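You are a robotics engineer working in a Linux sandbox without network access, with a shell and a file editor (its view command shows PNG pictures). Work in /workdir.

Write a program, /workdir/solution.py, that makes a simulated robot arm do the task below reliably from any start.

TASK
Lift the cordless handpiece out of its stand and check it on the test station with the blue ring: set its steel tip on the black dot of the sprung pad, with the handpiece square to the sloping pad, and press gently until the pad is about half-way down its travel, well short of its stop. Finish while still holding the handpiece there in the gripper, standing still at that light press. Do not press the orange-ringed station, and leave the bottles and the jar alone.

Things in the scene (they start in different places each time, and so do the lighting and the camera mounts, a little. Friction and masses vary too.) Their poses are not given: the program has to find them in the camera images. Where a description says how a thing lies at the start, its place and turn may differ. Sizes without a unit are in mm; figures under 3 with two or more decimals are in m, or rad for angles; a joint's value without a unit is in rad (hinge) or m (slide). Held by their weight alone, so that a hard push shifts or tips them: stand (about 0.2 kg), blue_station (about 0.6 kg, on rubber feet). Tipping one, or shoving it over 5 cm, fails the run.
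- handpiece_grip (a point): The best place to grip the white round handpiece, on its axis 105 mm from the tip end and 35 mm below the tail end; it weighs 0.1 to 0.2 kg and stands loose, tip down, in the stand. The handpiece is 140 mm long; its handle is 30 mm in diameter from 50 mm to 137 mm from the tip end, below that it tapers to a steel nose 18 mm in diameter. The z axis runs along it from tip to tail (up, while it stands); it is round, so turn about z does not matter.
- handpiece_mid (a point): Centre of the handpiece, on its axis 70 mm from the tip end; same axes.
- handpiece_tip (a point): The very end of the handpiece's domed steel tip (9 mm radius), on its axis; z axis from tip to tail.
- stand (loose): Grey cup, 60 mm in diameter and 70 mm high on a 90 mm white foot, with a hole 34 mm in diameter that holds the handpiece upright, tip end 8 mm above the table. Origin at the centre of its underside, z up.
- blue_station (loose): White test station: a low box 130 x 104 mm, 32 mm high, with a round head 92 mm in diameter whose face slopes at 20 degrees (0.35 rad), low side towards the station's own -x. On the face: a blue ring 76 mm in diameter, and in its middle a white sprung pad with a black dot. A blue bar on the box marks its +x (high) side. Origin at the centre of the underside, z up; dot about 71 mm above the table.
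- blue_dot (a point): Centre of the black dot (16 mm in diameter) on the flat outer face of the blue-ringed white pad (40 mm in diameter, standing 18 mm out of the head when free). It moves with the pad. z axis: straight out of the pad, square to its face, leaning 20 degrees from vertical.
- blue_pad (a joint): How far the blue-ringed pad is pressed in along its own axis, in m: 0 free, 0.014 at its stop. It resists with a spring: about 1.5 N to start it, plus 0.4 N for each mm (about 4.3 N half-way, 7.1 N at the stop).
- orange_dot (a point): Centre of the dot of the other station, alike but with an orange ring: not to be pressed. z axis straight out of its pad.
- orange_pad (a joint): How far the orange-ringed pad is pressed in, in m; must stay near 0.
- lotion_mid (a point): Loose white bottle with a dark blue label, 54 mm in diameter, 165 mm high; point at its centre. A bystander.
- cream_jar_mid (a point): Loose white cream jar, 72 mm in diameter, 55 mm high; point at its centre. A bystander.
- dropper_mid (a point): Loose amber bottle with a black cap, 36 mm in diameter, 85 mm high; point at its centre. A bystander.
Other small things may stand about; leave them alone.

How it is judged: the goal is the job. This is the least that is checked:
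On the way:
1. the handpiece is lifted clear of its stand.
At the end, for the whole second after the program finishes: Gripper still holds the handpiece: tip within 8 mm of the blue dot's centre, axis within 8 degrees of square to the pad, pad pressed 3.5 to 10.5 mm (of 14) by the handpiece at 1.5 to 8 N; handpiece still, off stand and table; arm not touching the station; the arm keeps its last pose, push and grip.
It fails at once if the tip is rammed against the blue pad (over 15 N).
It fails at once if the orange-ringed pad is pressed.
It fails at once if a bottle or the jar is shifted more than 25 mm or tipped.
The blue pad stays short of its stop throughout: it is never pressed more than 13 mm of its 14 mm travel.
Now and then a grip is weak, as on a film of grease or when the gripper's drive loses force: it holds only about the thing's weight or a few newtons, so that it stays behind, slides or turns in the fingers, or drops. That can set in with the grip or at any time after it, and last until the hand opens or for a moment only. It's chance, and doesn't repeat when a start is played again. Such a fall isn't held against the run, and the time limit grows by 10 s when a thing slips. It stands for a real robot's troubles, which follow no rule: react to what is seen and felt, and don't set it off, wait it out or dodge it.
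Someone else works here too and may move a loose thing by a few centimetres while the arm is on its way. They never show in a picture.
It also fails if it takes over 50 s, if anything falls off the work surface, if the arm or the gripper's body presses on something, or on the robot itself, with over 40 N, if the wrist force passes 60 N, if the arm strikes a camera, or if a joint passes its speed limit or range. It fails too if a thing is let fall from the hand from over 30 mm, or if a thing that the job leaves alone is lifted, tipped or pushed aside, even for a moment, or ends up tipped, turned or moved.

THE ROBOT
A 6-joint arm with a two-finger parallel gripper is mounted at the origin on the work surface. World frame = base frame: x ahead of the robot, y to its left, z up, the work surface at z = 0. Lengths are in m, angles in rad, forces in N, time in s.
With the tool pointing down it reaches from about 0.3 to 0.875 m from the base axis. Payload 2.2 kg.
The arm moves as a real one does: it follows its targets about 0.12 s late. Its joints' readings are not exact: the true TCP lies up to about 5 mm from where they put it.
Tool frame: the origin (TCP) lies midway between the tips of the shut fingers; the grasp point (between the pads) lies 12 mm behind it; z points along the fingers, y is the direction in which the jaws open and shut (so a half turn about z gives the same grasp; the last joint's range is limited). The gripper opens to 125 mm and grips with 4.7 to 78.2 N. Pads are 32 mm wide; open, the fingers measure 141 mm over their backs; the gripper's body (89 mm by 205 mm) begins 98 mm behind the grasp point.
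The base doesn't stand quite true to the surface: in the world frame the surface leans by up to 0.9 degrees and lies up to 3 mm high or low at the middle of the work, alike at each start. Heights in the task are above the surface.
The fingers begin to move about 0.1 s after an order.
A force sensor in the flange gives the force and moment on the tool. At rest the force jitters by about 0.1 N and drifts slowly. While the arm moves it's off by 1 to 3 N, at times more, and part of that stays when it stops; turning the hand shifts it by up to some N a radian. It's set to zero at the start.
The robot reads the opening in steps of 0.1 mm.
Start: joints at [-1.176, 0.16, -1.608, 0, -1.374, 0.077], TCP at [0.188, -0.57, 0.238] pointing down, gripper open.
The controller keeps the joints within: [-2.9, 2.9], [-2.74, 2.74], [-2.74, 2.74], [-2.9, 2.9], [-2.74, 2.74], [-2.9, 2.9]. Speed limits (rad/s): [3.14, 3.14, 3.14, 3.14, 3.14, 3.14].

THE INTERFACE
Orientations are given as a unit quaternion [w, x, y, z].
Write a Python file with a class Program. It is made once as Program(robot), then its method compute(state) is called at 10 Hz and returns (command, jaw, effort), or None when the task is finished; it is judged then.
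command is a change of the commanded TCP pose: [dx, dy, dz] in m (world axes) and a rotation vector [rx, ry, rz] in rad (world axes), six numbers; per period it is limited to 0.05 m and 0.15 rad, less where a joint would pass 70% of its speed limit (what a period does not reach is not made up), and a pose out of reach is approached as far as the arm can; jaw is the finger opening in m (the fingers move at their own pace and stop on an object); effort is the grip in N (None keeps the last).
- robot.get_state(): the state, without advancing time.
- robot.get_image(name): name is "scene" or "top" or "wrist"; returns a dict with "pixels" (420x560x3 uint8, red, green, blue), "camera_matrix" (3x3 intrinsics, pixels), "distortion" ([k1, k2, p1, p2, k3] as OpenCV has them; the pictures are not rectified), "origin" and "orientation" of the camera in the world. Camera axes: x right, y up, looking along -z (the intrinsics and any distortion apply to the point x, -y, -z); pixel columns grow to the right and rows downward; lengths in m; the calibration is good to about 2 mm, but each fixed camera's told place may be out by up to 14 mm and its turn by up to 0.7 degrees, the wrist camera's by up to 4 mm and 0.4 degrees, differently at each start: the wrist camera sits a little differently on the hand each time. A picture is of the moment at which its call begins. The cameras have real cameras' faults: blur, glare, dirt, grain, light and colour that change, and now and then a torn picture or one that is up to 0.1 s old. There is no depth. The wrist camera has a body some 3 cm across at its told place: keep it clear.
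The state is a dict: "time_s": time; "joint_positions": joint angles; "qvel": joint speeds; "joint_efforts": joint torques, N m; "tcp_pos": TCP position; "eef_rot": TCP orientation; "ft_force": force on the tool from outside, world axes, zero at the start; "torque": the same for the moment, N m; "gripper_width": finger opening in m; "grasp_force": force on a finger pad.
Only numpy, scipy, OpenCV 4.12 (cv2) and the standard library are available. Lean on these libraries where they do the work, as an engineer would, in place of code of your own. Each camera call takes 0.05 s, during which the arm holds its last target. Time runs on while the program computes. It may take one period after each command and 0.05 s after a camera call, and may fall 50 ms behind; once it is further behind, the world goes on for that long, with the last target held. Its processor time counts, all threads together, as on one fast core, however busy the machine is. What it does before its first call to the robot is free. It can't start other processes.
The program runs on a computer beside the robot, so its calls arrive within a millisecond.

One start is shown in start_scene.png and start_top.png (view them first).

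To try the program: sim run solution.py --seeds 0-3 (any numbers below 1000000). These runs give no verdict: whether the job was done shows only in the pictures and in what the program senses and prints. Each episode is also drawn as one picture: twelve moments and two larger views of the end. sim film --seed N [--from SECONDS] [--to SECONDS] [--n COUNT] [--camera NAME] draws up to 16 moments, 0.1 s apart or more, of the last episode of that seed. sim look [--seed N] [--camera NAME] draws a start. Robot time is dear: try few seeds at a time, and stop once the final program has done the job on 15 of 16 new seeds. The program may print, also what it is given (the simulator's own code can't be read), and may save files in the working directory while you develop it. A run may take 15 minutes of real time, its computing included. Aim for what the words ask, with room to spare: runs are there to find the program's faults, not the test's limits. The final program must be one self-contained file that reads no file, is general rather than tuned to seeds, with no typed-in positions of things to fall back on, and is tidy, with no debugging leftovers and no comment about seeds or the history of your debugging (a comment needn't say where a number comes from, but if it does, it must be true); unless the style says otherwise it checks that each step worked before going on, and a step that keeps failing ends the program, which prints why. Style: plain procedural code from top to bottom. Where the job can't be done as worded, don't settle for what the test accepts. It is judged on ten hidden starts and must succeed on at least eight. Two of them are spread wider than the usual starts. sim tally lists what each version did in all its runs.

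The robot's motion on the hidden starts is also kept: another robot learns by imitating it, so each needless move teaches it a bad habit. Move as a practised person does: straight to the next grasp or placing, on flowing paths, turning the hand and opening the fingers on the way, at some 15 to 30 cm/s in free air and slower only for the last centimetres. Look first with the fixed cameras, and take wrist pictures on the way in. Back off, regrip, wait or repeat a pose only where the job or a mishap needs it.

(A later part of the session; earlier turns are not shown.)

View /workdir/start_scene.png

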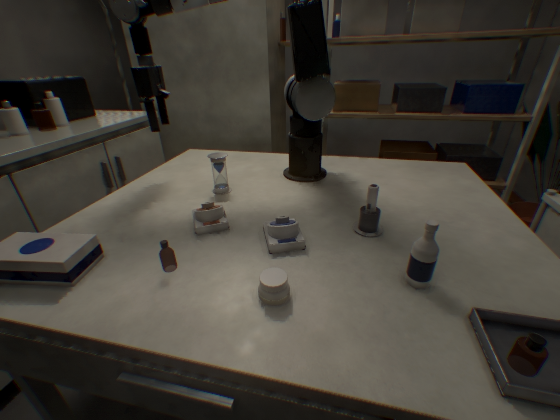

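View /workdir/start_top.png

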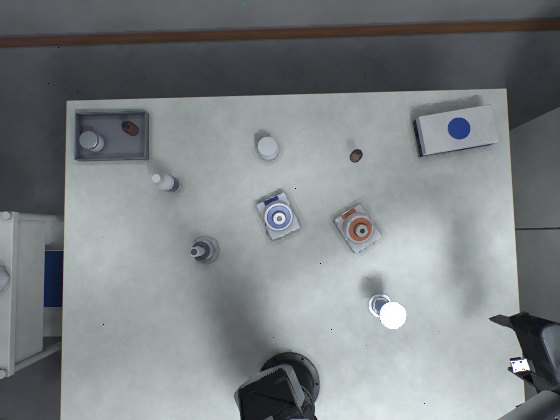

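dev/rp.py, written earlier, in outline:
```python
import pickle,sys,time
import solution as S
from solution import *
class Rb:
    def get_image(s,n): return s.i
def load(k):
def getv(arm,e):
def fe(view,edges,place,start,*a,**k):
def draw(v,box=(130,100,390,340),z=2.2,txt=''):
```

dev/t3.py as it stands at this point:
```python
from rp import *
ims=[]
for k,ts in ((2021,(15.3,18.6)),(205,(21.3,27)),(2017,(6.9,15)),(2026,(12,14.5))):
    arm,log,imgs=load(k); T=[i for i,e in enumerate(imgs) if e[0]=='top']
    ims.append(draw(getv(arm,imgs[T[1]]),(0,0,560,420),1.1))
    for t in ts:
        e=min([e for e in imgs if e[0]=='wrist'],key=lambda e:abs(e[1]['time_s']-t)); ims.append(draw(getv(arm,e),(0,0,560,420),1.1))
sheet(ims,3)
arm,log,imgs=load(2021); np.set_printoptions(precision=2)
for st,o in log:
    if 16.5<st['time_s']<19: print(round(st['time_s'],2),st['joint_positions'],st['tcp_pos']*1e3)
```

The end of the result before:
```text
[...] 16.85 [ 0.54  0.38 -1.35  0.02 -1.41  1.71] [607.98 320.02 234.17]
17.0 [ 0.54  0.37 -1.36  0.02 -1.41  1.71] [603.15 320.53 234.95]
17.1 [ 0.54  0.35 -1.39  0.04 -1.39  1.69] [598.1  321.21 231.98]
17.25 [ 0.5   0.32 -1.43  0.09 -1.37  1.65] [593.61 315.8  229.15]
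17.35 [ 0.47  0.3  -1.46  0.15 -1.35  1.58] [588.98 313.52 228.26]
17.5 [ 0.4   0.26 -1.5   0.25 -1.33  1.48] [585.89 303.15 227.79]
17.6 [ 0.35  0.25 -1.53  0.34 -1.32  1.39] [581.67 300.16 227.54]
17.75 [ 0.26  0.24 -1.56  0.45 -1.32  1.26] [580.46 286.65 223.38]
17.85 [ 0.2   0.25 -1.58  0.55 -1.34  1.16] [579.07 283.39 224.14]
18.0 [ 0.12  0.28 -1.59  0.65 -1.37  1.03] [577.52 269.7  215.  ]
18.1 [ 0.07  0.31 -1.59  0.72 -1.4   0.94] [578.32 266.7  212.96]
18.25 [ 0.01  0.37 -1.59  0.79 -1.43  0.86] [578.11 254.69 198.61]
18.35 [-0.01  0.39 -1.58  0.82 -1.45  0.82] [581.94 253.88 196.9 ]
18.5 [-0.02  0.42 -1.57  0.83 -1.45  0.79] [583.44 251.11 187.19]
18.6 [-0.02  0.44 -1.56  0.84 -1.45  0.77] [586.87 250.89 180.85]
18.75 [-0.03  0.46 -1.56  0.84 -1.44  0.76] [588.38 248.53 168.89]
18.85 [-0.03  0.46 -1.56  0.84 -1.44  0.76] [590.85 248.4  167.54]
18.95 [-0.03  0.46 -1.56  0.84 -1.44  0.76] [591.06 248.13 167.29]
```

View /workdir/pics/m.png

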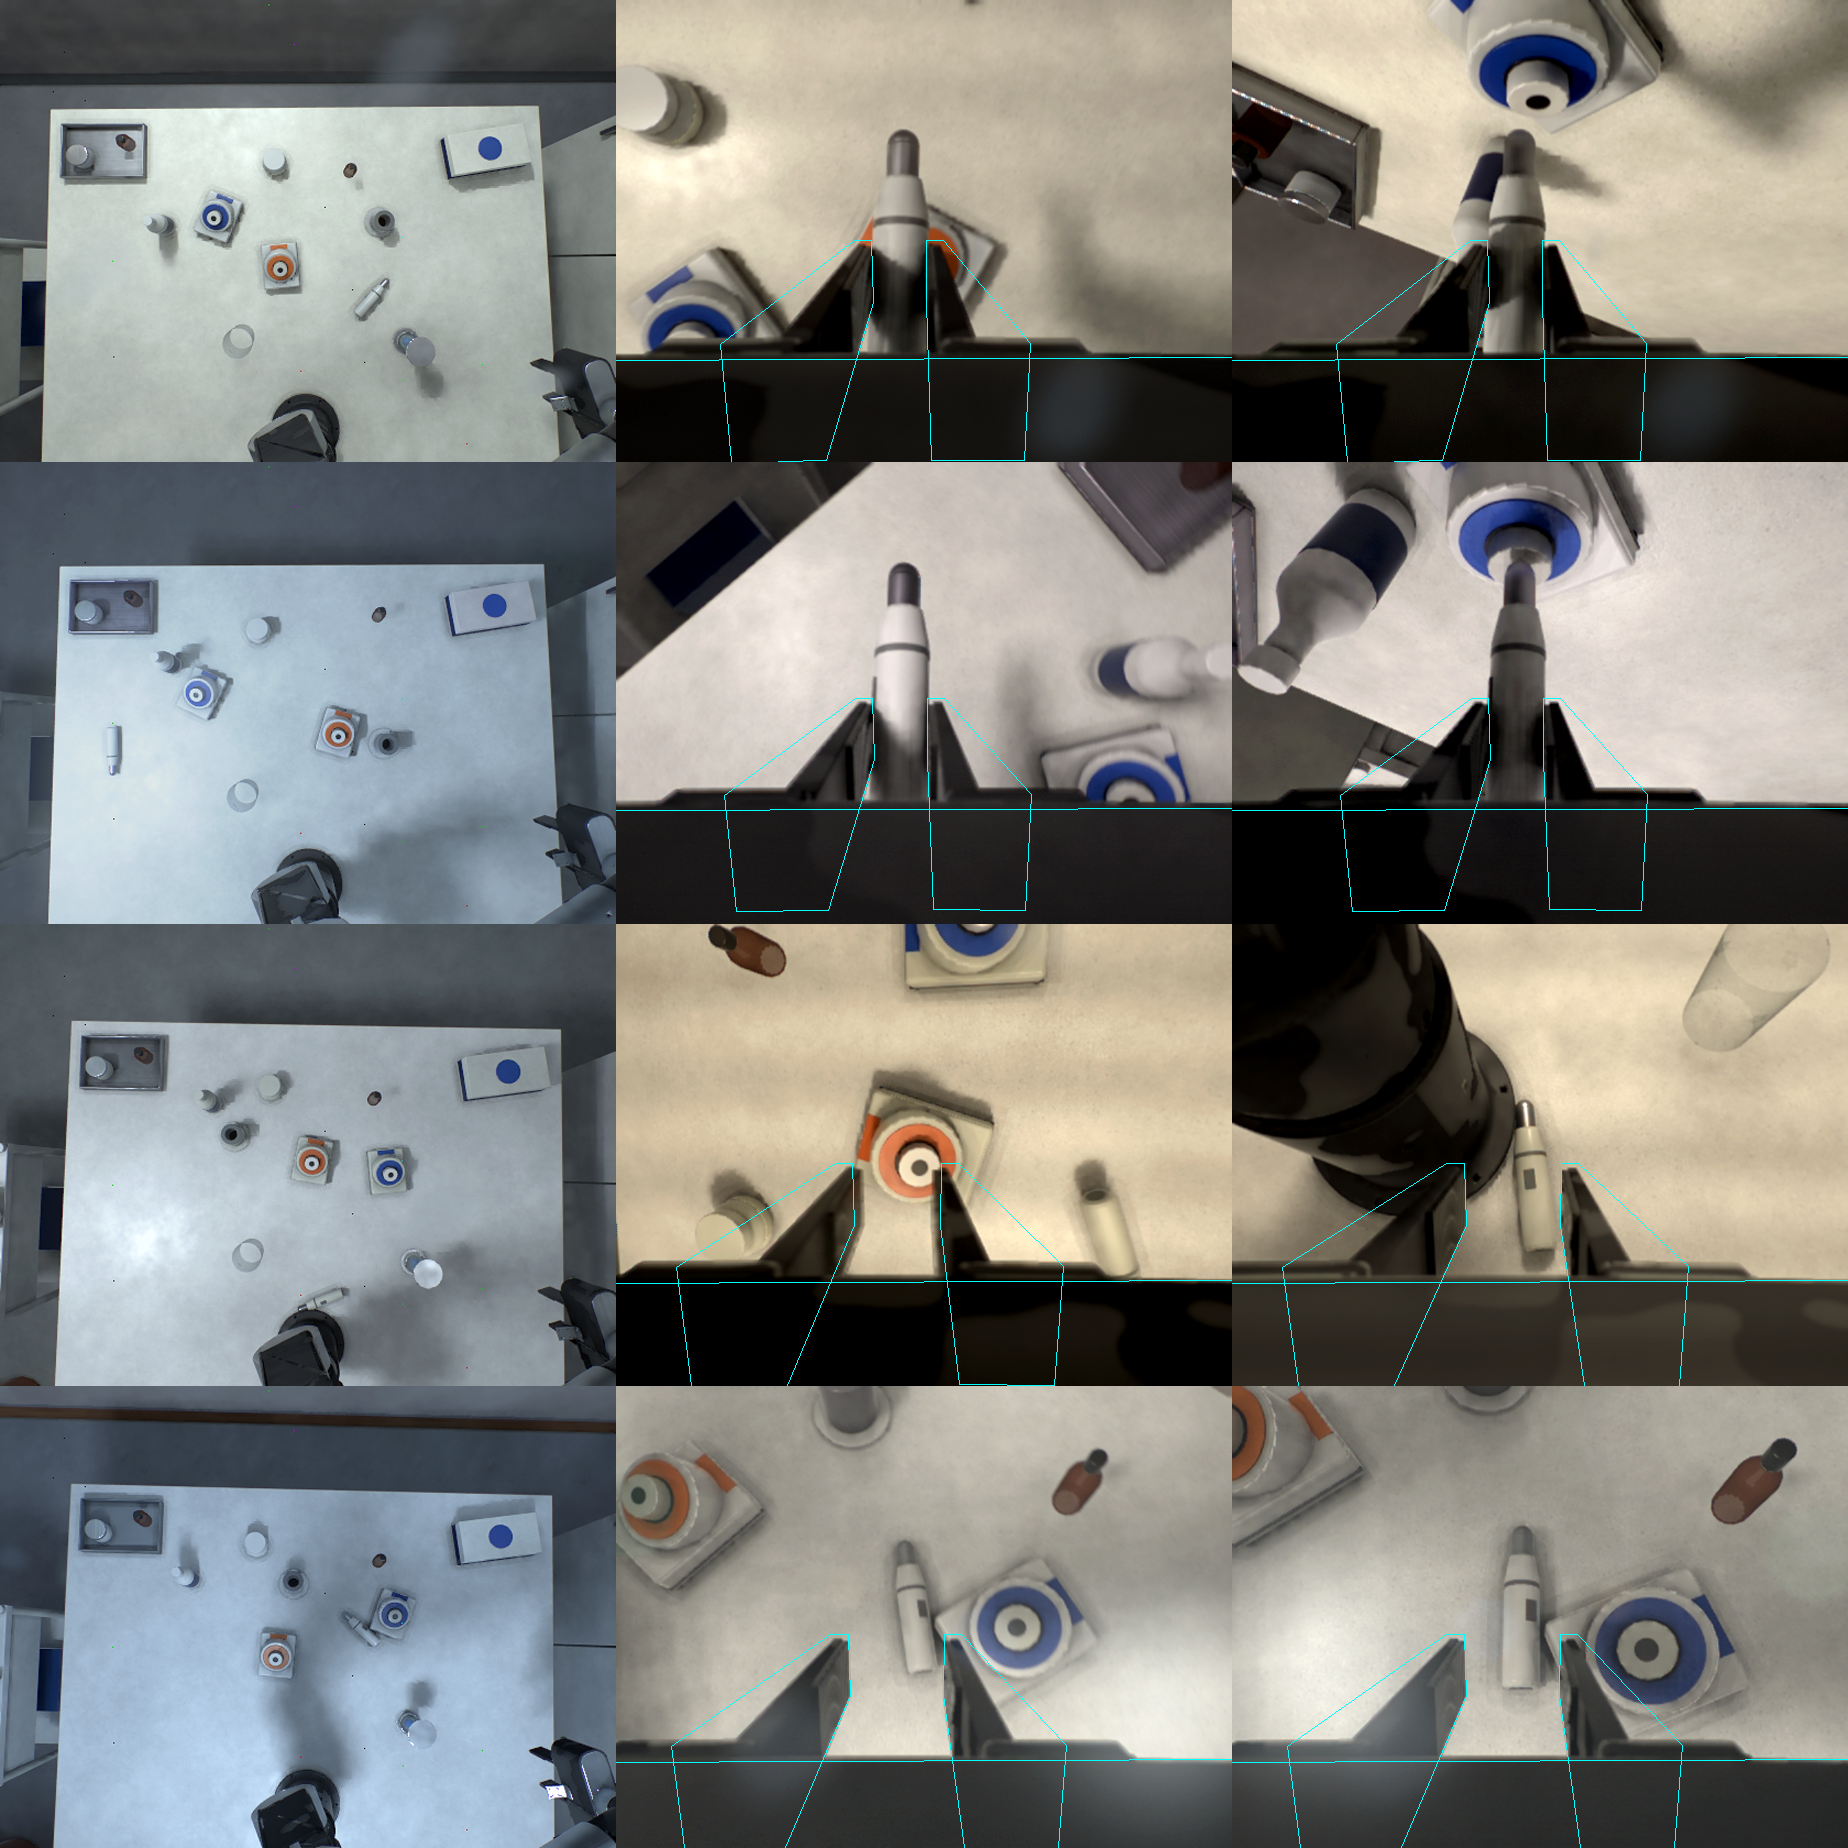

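```bash
cd /workdir; cat > dev/t3.py <<'E'
from rp import *
import itertools,io,contextlib
np.set_printoptions(precision=2)
arm,log,imgs=load(2021); P=START_TCP.copy(); H=[]
for st,o in log[:-1]:
    H.append(P.copy())
    if len(H)>3 and 9<st['time_s']<16.5: print(round(st['time_s'],2),st['joint_positions'],((st['tcp_pos']-(H[-2]*.75+H[-3]*.25))*1e3).round(),st['ft_force'].round(1))
    P=P+o[0][:3]
D=[]
for k,p in ((2021,(.38,-.2,0,-.79)),(205,(.4,.57,0,-3.01)),(2017,(.11,-.02,0,1.9)),(2026,(.51,-.14,0,.85))):
    arm,log,imgs=load(k); T=[i for i,e in enumerate(imgs) if e[0]=='top']; a,b=getv(arm,imgs[T[1]]),getv(arm,imgs[T[0]]); D.append((a,b,np.array(p)))
R=[]
for bl,halo,hr,nose,side,top in itertools.product((2.5,4),(.7,.85),(.018,.022),(.55,.75),(.75,.9,1.1),(1.05,1.2)):
    sh=[(lay_down(lathe((hr-.007,0),(hr,.04),(hr,.143)))*[1,1,0],halo),(lay_down(NOSE),nose),(lay_down(HANDLE),side),(lay_down(cylinder(.01,.031,.137))+.005*UP,top),(lay_down(BAND[BAND[:,0]>0]),.6)]
    R.append(([match_turned(a,(contrast(a,bl)[0]-contrast(b,bl)[0],bl),sh,p,.02,SMALL_TURNS/3)[0] for a,b,p in D],(bl,halo,hr,nose,side,top)))
for r in sorted(R,key=lambda r:-np.mean(r[0]))[:5]: print(np.array(r[0]),r[1])
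E
python3 dev/t3.py
```

```text
9.08 [-1.17  0.17 -1.62 -0.   -1.35  0.08] [-0.  0.  1.] [ 0.3  0.8 -0.8]
9.6 [-1.17  0.17 -1.62 -0.   -1.35  0.08] [-0.  0.  1.] [ 0.9 -0.9 -0.3]
9.7 [-1.17  0.15 -1.64 -0.   -1.35  0.09] [-2.  1.  1.] [ 0.8 -1.  -0.7]
9.8 [-1.15  0.12 -1.67 -0.   -1.35  0.11] [-1.  3.  0.] [-0.8 -0.9 -0.8]
9.9 [-1.12  0.07 -1.72 -0.   -1.33  0.13] [0. 3. 1.] [ 1.4 -1.9 -1.9]
10.0 [-1.08  0.   -1.79 -0.01 -1.32  0.15] [1. 3. 2.] [ 1.3 -1.  -1.5]
10.1 [-1.03 -0.07 -1.87 -0.01 -1.3   0.18] [1. 3. 2.] [ 1.3 -0.2  0.4]
10.2 [-0.97 -0.15 -1.94 -0.02 -1.27  0.2 ] [1. 4. 3.] [ 0.8 -2.5  0.2]
10.3 [-0.91 -0.24 -2.02 -0.03 -1.25  0.23] [1. 4. 3.] [ 1.   0.7 -0. ]
10.4 [-0.85 -0.33 -2.09 -0.04 -1.23  0.26] [1. 4. 3.] [0.6 0.6 0. ]
10.5 [-0.77 -0.42 -2.16 -0.06 -1.21  0.3 ] [1. 4. 4.] [-1.1 -2.3 -1.4]
10.6 [-0.69 -0.51 -2.23 -0.08 -1.2   0.35] [0. 4. 4.] [ 0.6  1.  -0.8]
10.7 [-0.6  -0.6  -2.3  -0.11 -1.19  0.41] [0. 4. 4.] [ 0.1 -0.5  1. ]
10.8 [-0.49 -0.68 -2.35 -0.14 -1.19  0.48] [0. 4. 4.] [-0.1  0.   1.6]
10.9 [-0.38 -0.75 -2.41 -0.18 -1.19  0.57] [0. 3. 3.] [0.7 0.3 0.5]
11.0 [-0.26 -0.81 -2.46 -0.23 -1.18  0.66] [1. 3. 3.] [-2.1  0.6 -0.2]
11.1 [-0.15 -0.85 -2.51 -0.27 -1.17  0.76] [1. 2. 2.] [1.2 0.9 1.6]
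11.25 [-0.05 -0.88 -2.58 -0.31 -1.14  0.84] [ 0.  5. -4.] [1.9 0.5 1. ]
11.35 [-0.04 -0.92 -2.63 -0.32 -1.11  0.82] [1. 1. 0.] [2.1 1.3 1.3]
11.5 [-0.07 -0.96 -2.71 -0.32 -1.05  0.79] [-2. -0. -7.] [-3.7  1.7 -1.6]
11.6 [-0.09 -0.92 -2.73 -0.32 -0.97  0.78] [ 8. -1.  4.] [-0.9  2.8  1.6]
11.75 [-0.12 -0.81 -2.74 -0.33 -0.87  0.79] [ 9. -4.  1.] [-1.3  2.  -1.2]
11.85 [-0.14 -0.74 -2.74 -0.34 -0.79  0.8 ] [14. -5.  9.] [ 2.  -0.1  0.6]
12.0 [-0.15 -0.66 -2.74 -0.36 -0.73  0.82] [13. -6.  6.] [-0.2  1.1 -0.1]
12.1 [-0.16 -0.63 -2.74 -0.37 -0.69  0.83] [15. -5. 10.] [0.7 0.  1. ]
12.25 [-0.17 -0.59 -2.74 -0.39 -0.66  0.84] [15. -6.  8.] [0.1 0.6 0.7]
12.35 [-0.17 -0.57 -2.74 -0.4  -0.63  0.85] [15. -6.  9.] [0.6 0.2 0.5]
12.45 [-0.18 -0.53 -2.74 -0.41 -0.6   0.86] [13. -5.  7.] [ 0.5 -0.3 -0.1]
12.55 [-0.18 -0.5  -2.74 -0.42 -0.58  0.87] [13. -6.  7.] [0.6 0.3 0.1]
12.65 [-0.19 -0.48 -2.74 -0.44 -0.55  0.88] [13. -6.  7.] [-0.2 -0.9 -1.1]
12.75 [-0.19 -0.46 -2.73 -0.44 -0.54  0.89] [12. -5.  7.] [ 0.4  0.1 -0.2]
12.85 [-0.19 -0.46 -2.73 -0.44 -0.54  0.89] [13. -6.  8.] [0.4 0.1 0.4]
12.95 [-0.19 -0.46 -2.73 -0.44 -0.54  0.89] [13. -6.  8.] [-0.3  0.1  0.3]
13.05 [-0.19 -0.46 -2.73 -0.44 -0.54  0.89] [13. -6.  8.] [-1.6 -0.6  0.2]
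13.15 [-0.19 -0.46 -2.73 -0.44 -0.54  0.89] [13. -6.  8.] [ 0.4 -0.4 -0.1]
13.25 [-0.19 -0.46 -2.73 -0.44 -0.54  0.89] [13. -6.  8.] [ 0.3  0.  -2.5]
13.4 [-0.19 -0.49 -2.73 -0.42 -0.57  0.86] [12. -6. 11.] [ 2.3  0.8 -2.3]
13.5 [-0.19 -0.53 -2.72 -0.39 -0.63  0.83] [10. -6.  9.] [ 0.2  0.1 -4.9]
13.6 [-0.19 -0.6  -2.7  -0.36 -0.7   0.79] [11. -6. 10.] [ 0.3 -1.  -2.8]
13.75 [-0.18 -0.67 -2.66 -0.32 -0.8   0.74] [16. -7. 19.] [ 3.6 -1.  -1.4]
13.85 [-0.18 -0.72 -2.64 -0.3  -0.88  0.71] [11. -6. 10.] [-0.8  0.8 -3.9]
13.95 [-0.18 -0.75 -2.59 -0.28 -0.95  0.68] [14. -6. 11.] [ 1.8  0.8 -0.7]
14.1 [-0.18 -0.78 -2.54 -0.27 -1.02  0.67] [15. -6. 17.] [ 1.6 -1.2 -0.6]
14.2 [-0.16 -0.78 -2.51 -0.27 -1.07  0.68] [12. -5.  9.] [-0.4 -2.2 -1.7]
14.3 [-0.12 -0.77 -2.48 -0.28 -1.1   0.73] [14. -4. 10.] [-2.3 -2.6  0. ]
14.45 [-0.04 -0.73 -2.43 -0.29 -1.15  0.82] [17.  1. 11.] [-1.4 -4.3 -1.6]
14.55 [ 0.03 -0.69 -2.4  -0.3  -1.18  0.9 ] [14. -2.  8.] [-0.6  0.2  0.2]
14.65 [ 0.11 -0.63 -2.35 -0.3  -1.2   0.99] [15. -2.  8.] [-0.3  0.4 -2.8]
14.8 [ 0.18 -0.54 -2.29 -0.3  -1.23  1.09] [17.  2.  8.] [-3.3 -3.2 -1.1]
14.9 [ 0.22 -0.48 -2.24 -0.29 -1.24  1.16] [15. -2.  8.] [-2.8  0.7 -1.3]
15.0 [ 0.26 -0.4  -2.19 -0.27 -1.26  1.22] [15. -3.  8.] [ 0.8 -0.2 -0.6]
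15.15 [ 0.3  -0.32 -2.11 -0.24 -1.27  1.29] [17.  2.  7.] [-3.2 -2.  -0.9]
15.25 [ 0.33 -0.26 -2.06 -0.21 -1.29  1.33] [15. -2.  7.] [-0.4  0.4 -2.4]
15.35 [ 0.35 -0.19 -1.99 -0.19 -1.3   1.38] [15. -3.  7.] [ 0.   0.3 -2.7]
15.5 [ 0.37 -0.11 -1.92 -0.15 -1.32  1.43] [17.  1.  6.] [-3.5 -3.5 -1. ]
15.6 [ 0.39 -0.06 -1.86 -0.12 -1.33  1.46] [15. -3.  7.] [-0.6 -1.7 -3.4]
15.7 [ 0.41  0.   -1.8  -0.09 -1.34  1.5 ] [16. -3.  7.] [ 3.5 -0.2 -0.6]
15.85 [ 0.43  0.07 -1.72 -0.06 -1.35  1.54] [17.  1.  5.] [-1.7 -2.3 -0.8]
15.95 [ 0.44  0.12 -1.67 -0.04 -1.36  1.57] [16. -3.  6.] [-0.6 -0.6 -2.3]
16.05 [ 0.46  0.17 -1.61 -0.02 -1.37  1.6 ] [16. -4.  6.] [-0.7 -1.4 -2. ]
16.2 [ 0.48  0.24 -1.53 -0.   -1.38  1.64] [17.  0.  4.] [-1.6 -0.7 -3.2]
16.3 [ 0.5   0.28 -1.48  0.01 -1.39  1.66] [16. -5.  4.] [ 2.1 -0.3 -2.5]
16.4 [ 0.51  0.32 -1.44  0.01 -1.4   1.68] [15. -5.  4.] [ 1.1  0.7 -1.7]
[0.64 0.75 0.61 0.7 ] (4, 0.7, 0.022, 0.55, 0.75, 1.2)
[0.64 0.78 0.58 0.69] (4, 0.7, 0.022, 0.55, 0.9, 1.2)
[0.64 0.82 0.51 0.71] (4, 0.7, 0.022, 0.75, 0.9, 1.2)
[0.62 0.85 0.52 0.69] (4, 0.7, 0.022, 0.75, 0.9, 1.05)
[0.64 0.78 0.55 0.71] (4, 0.7, 0.022, 0.75, 0.75, 1.2)
```

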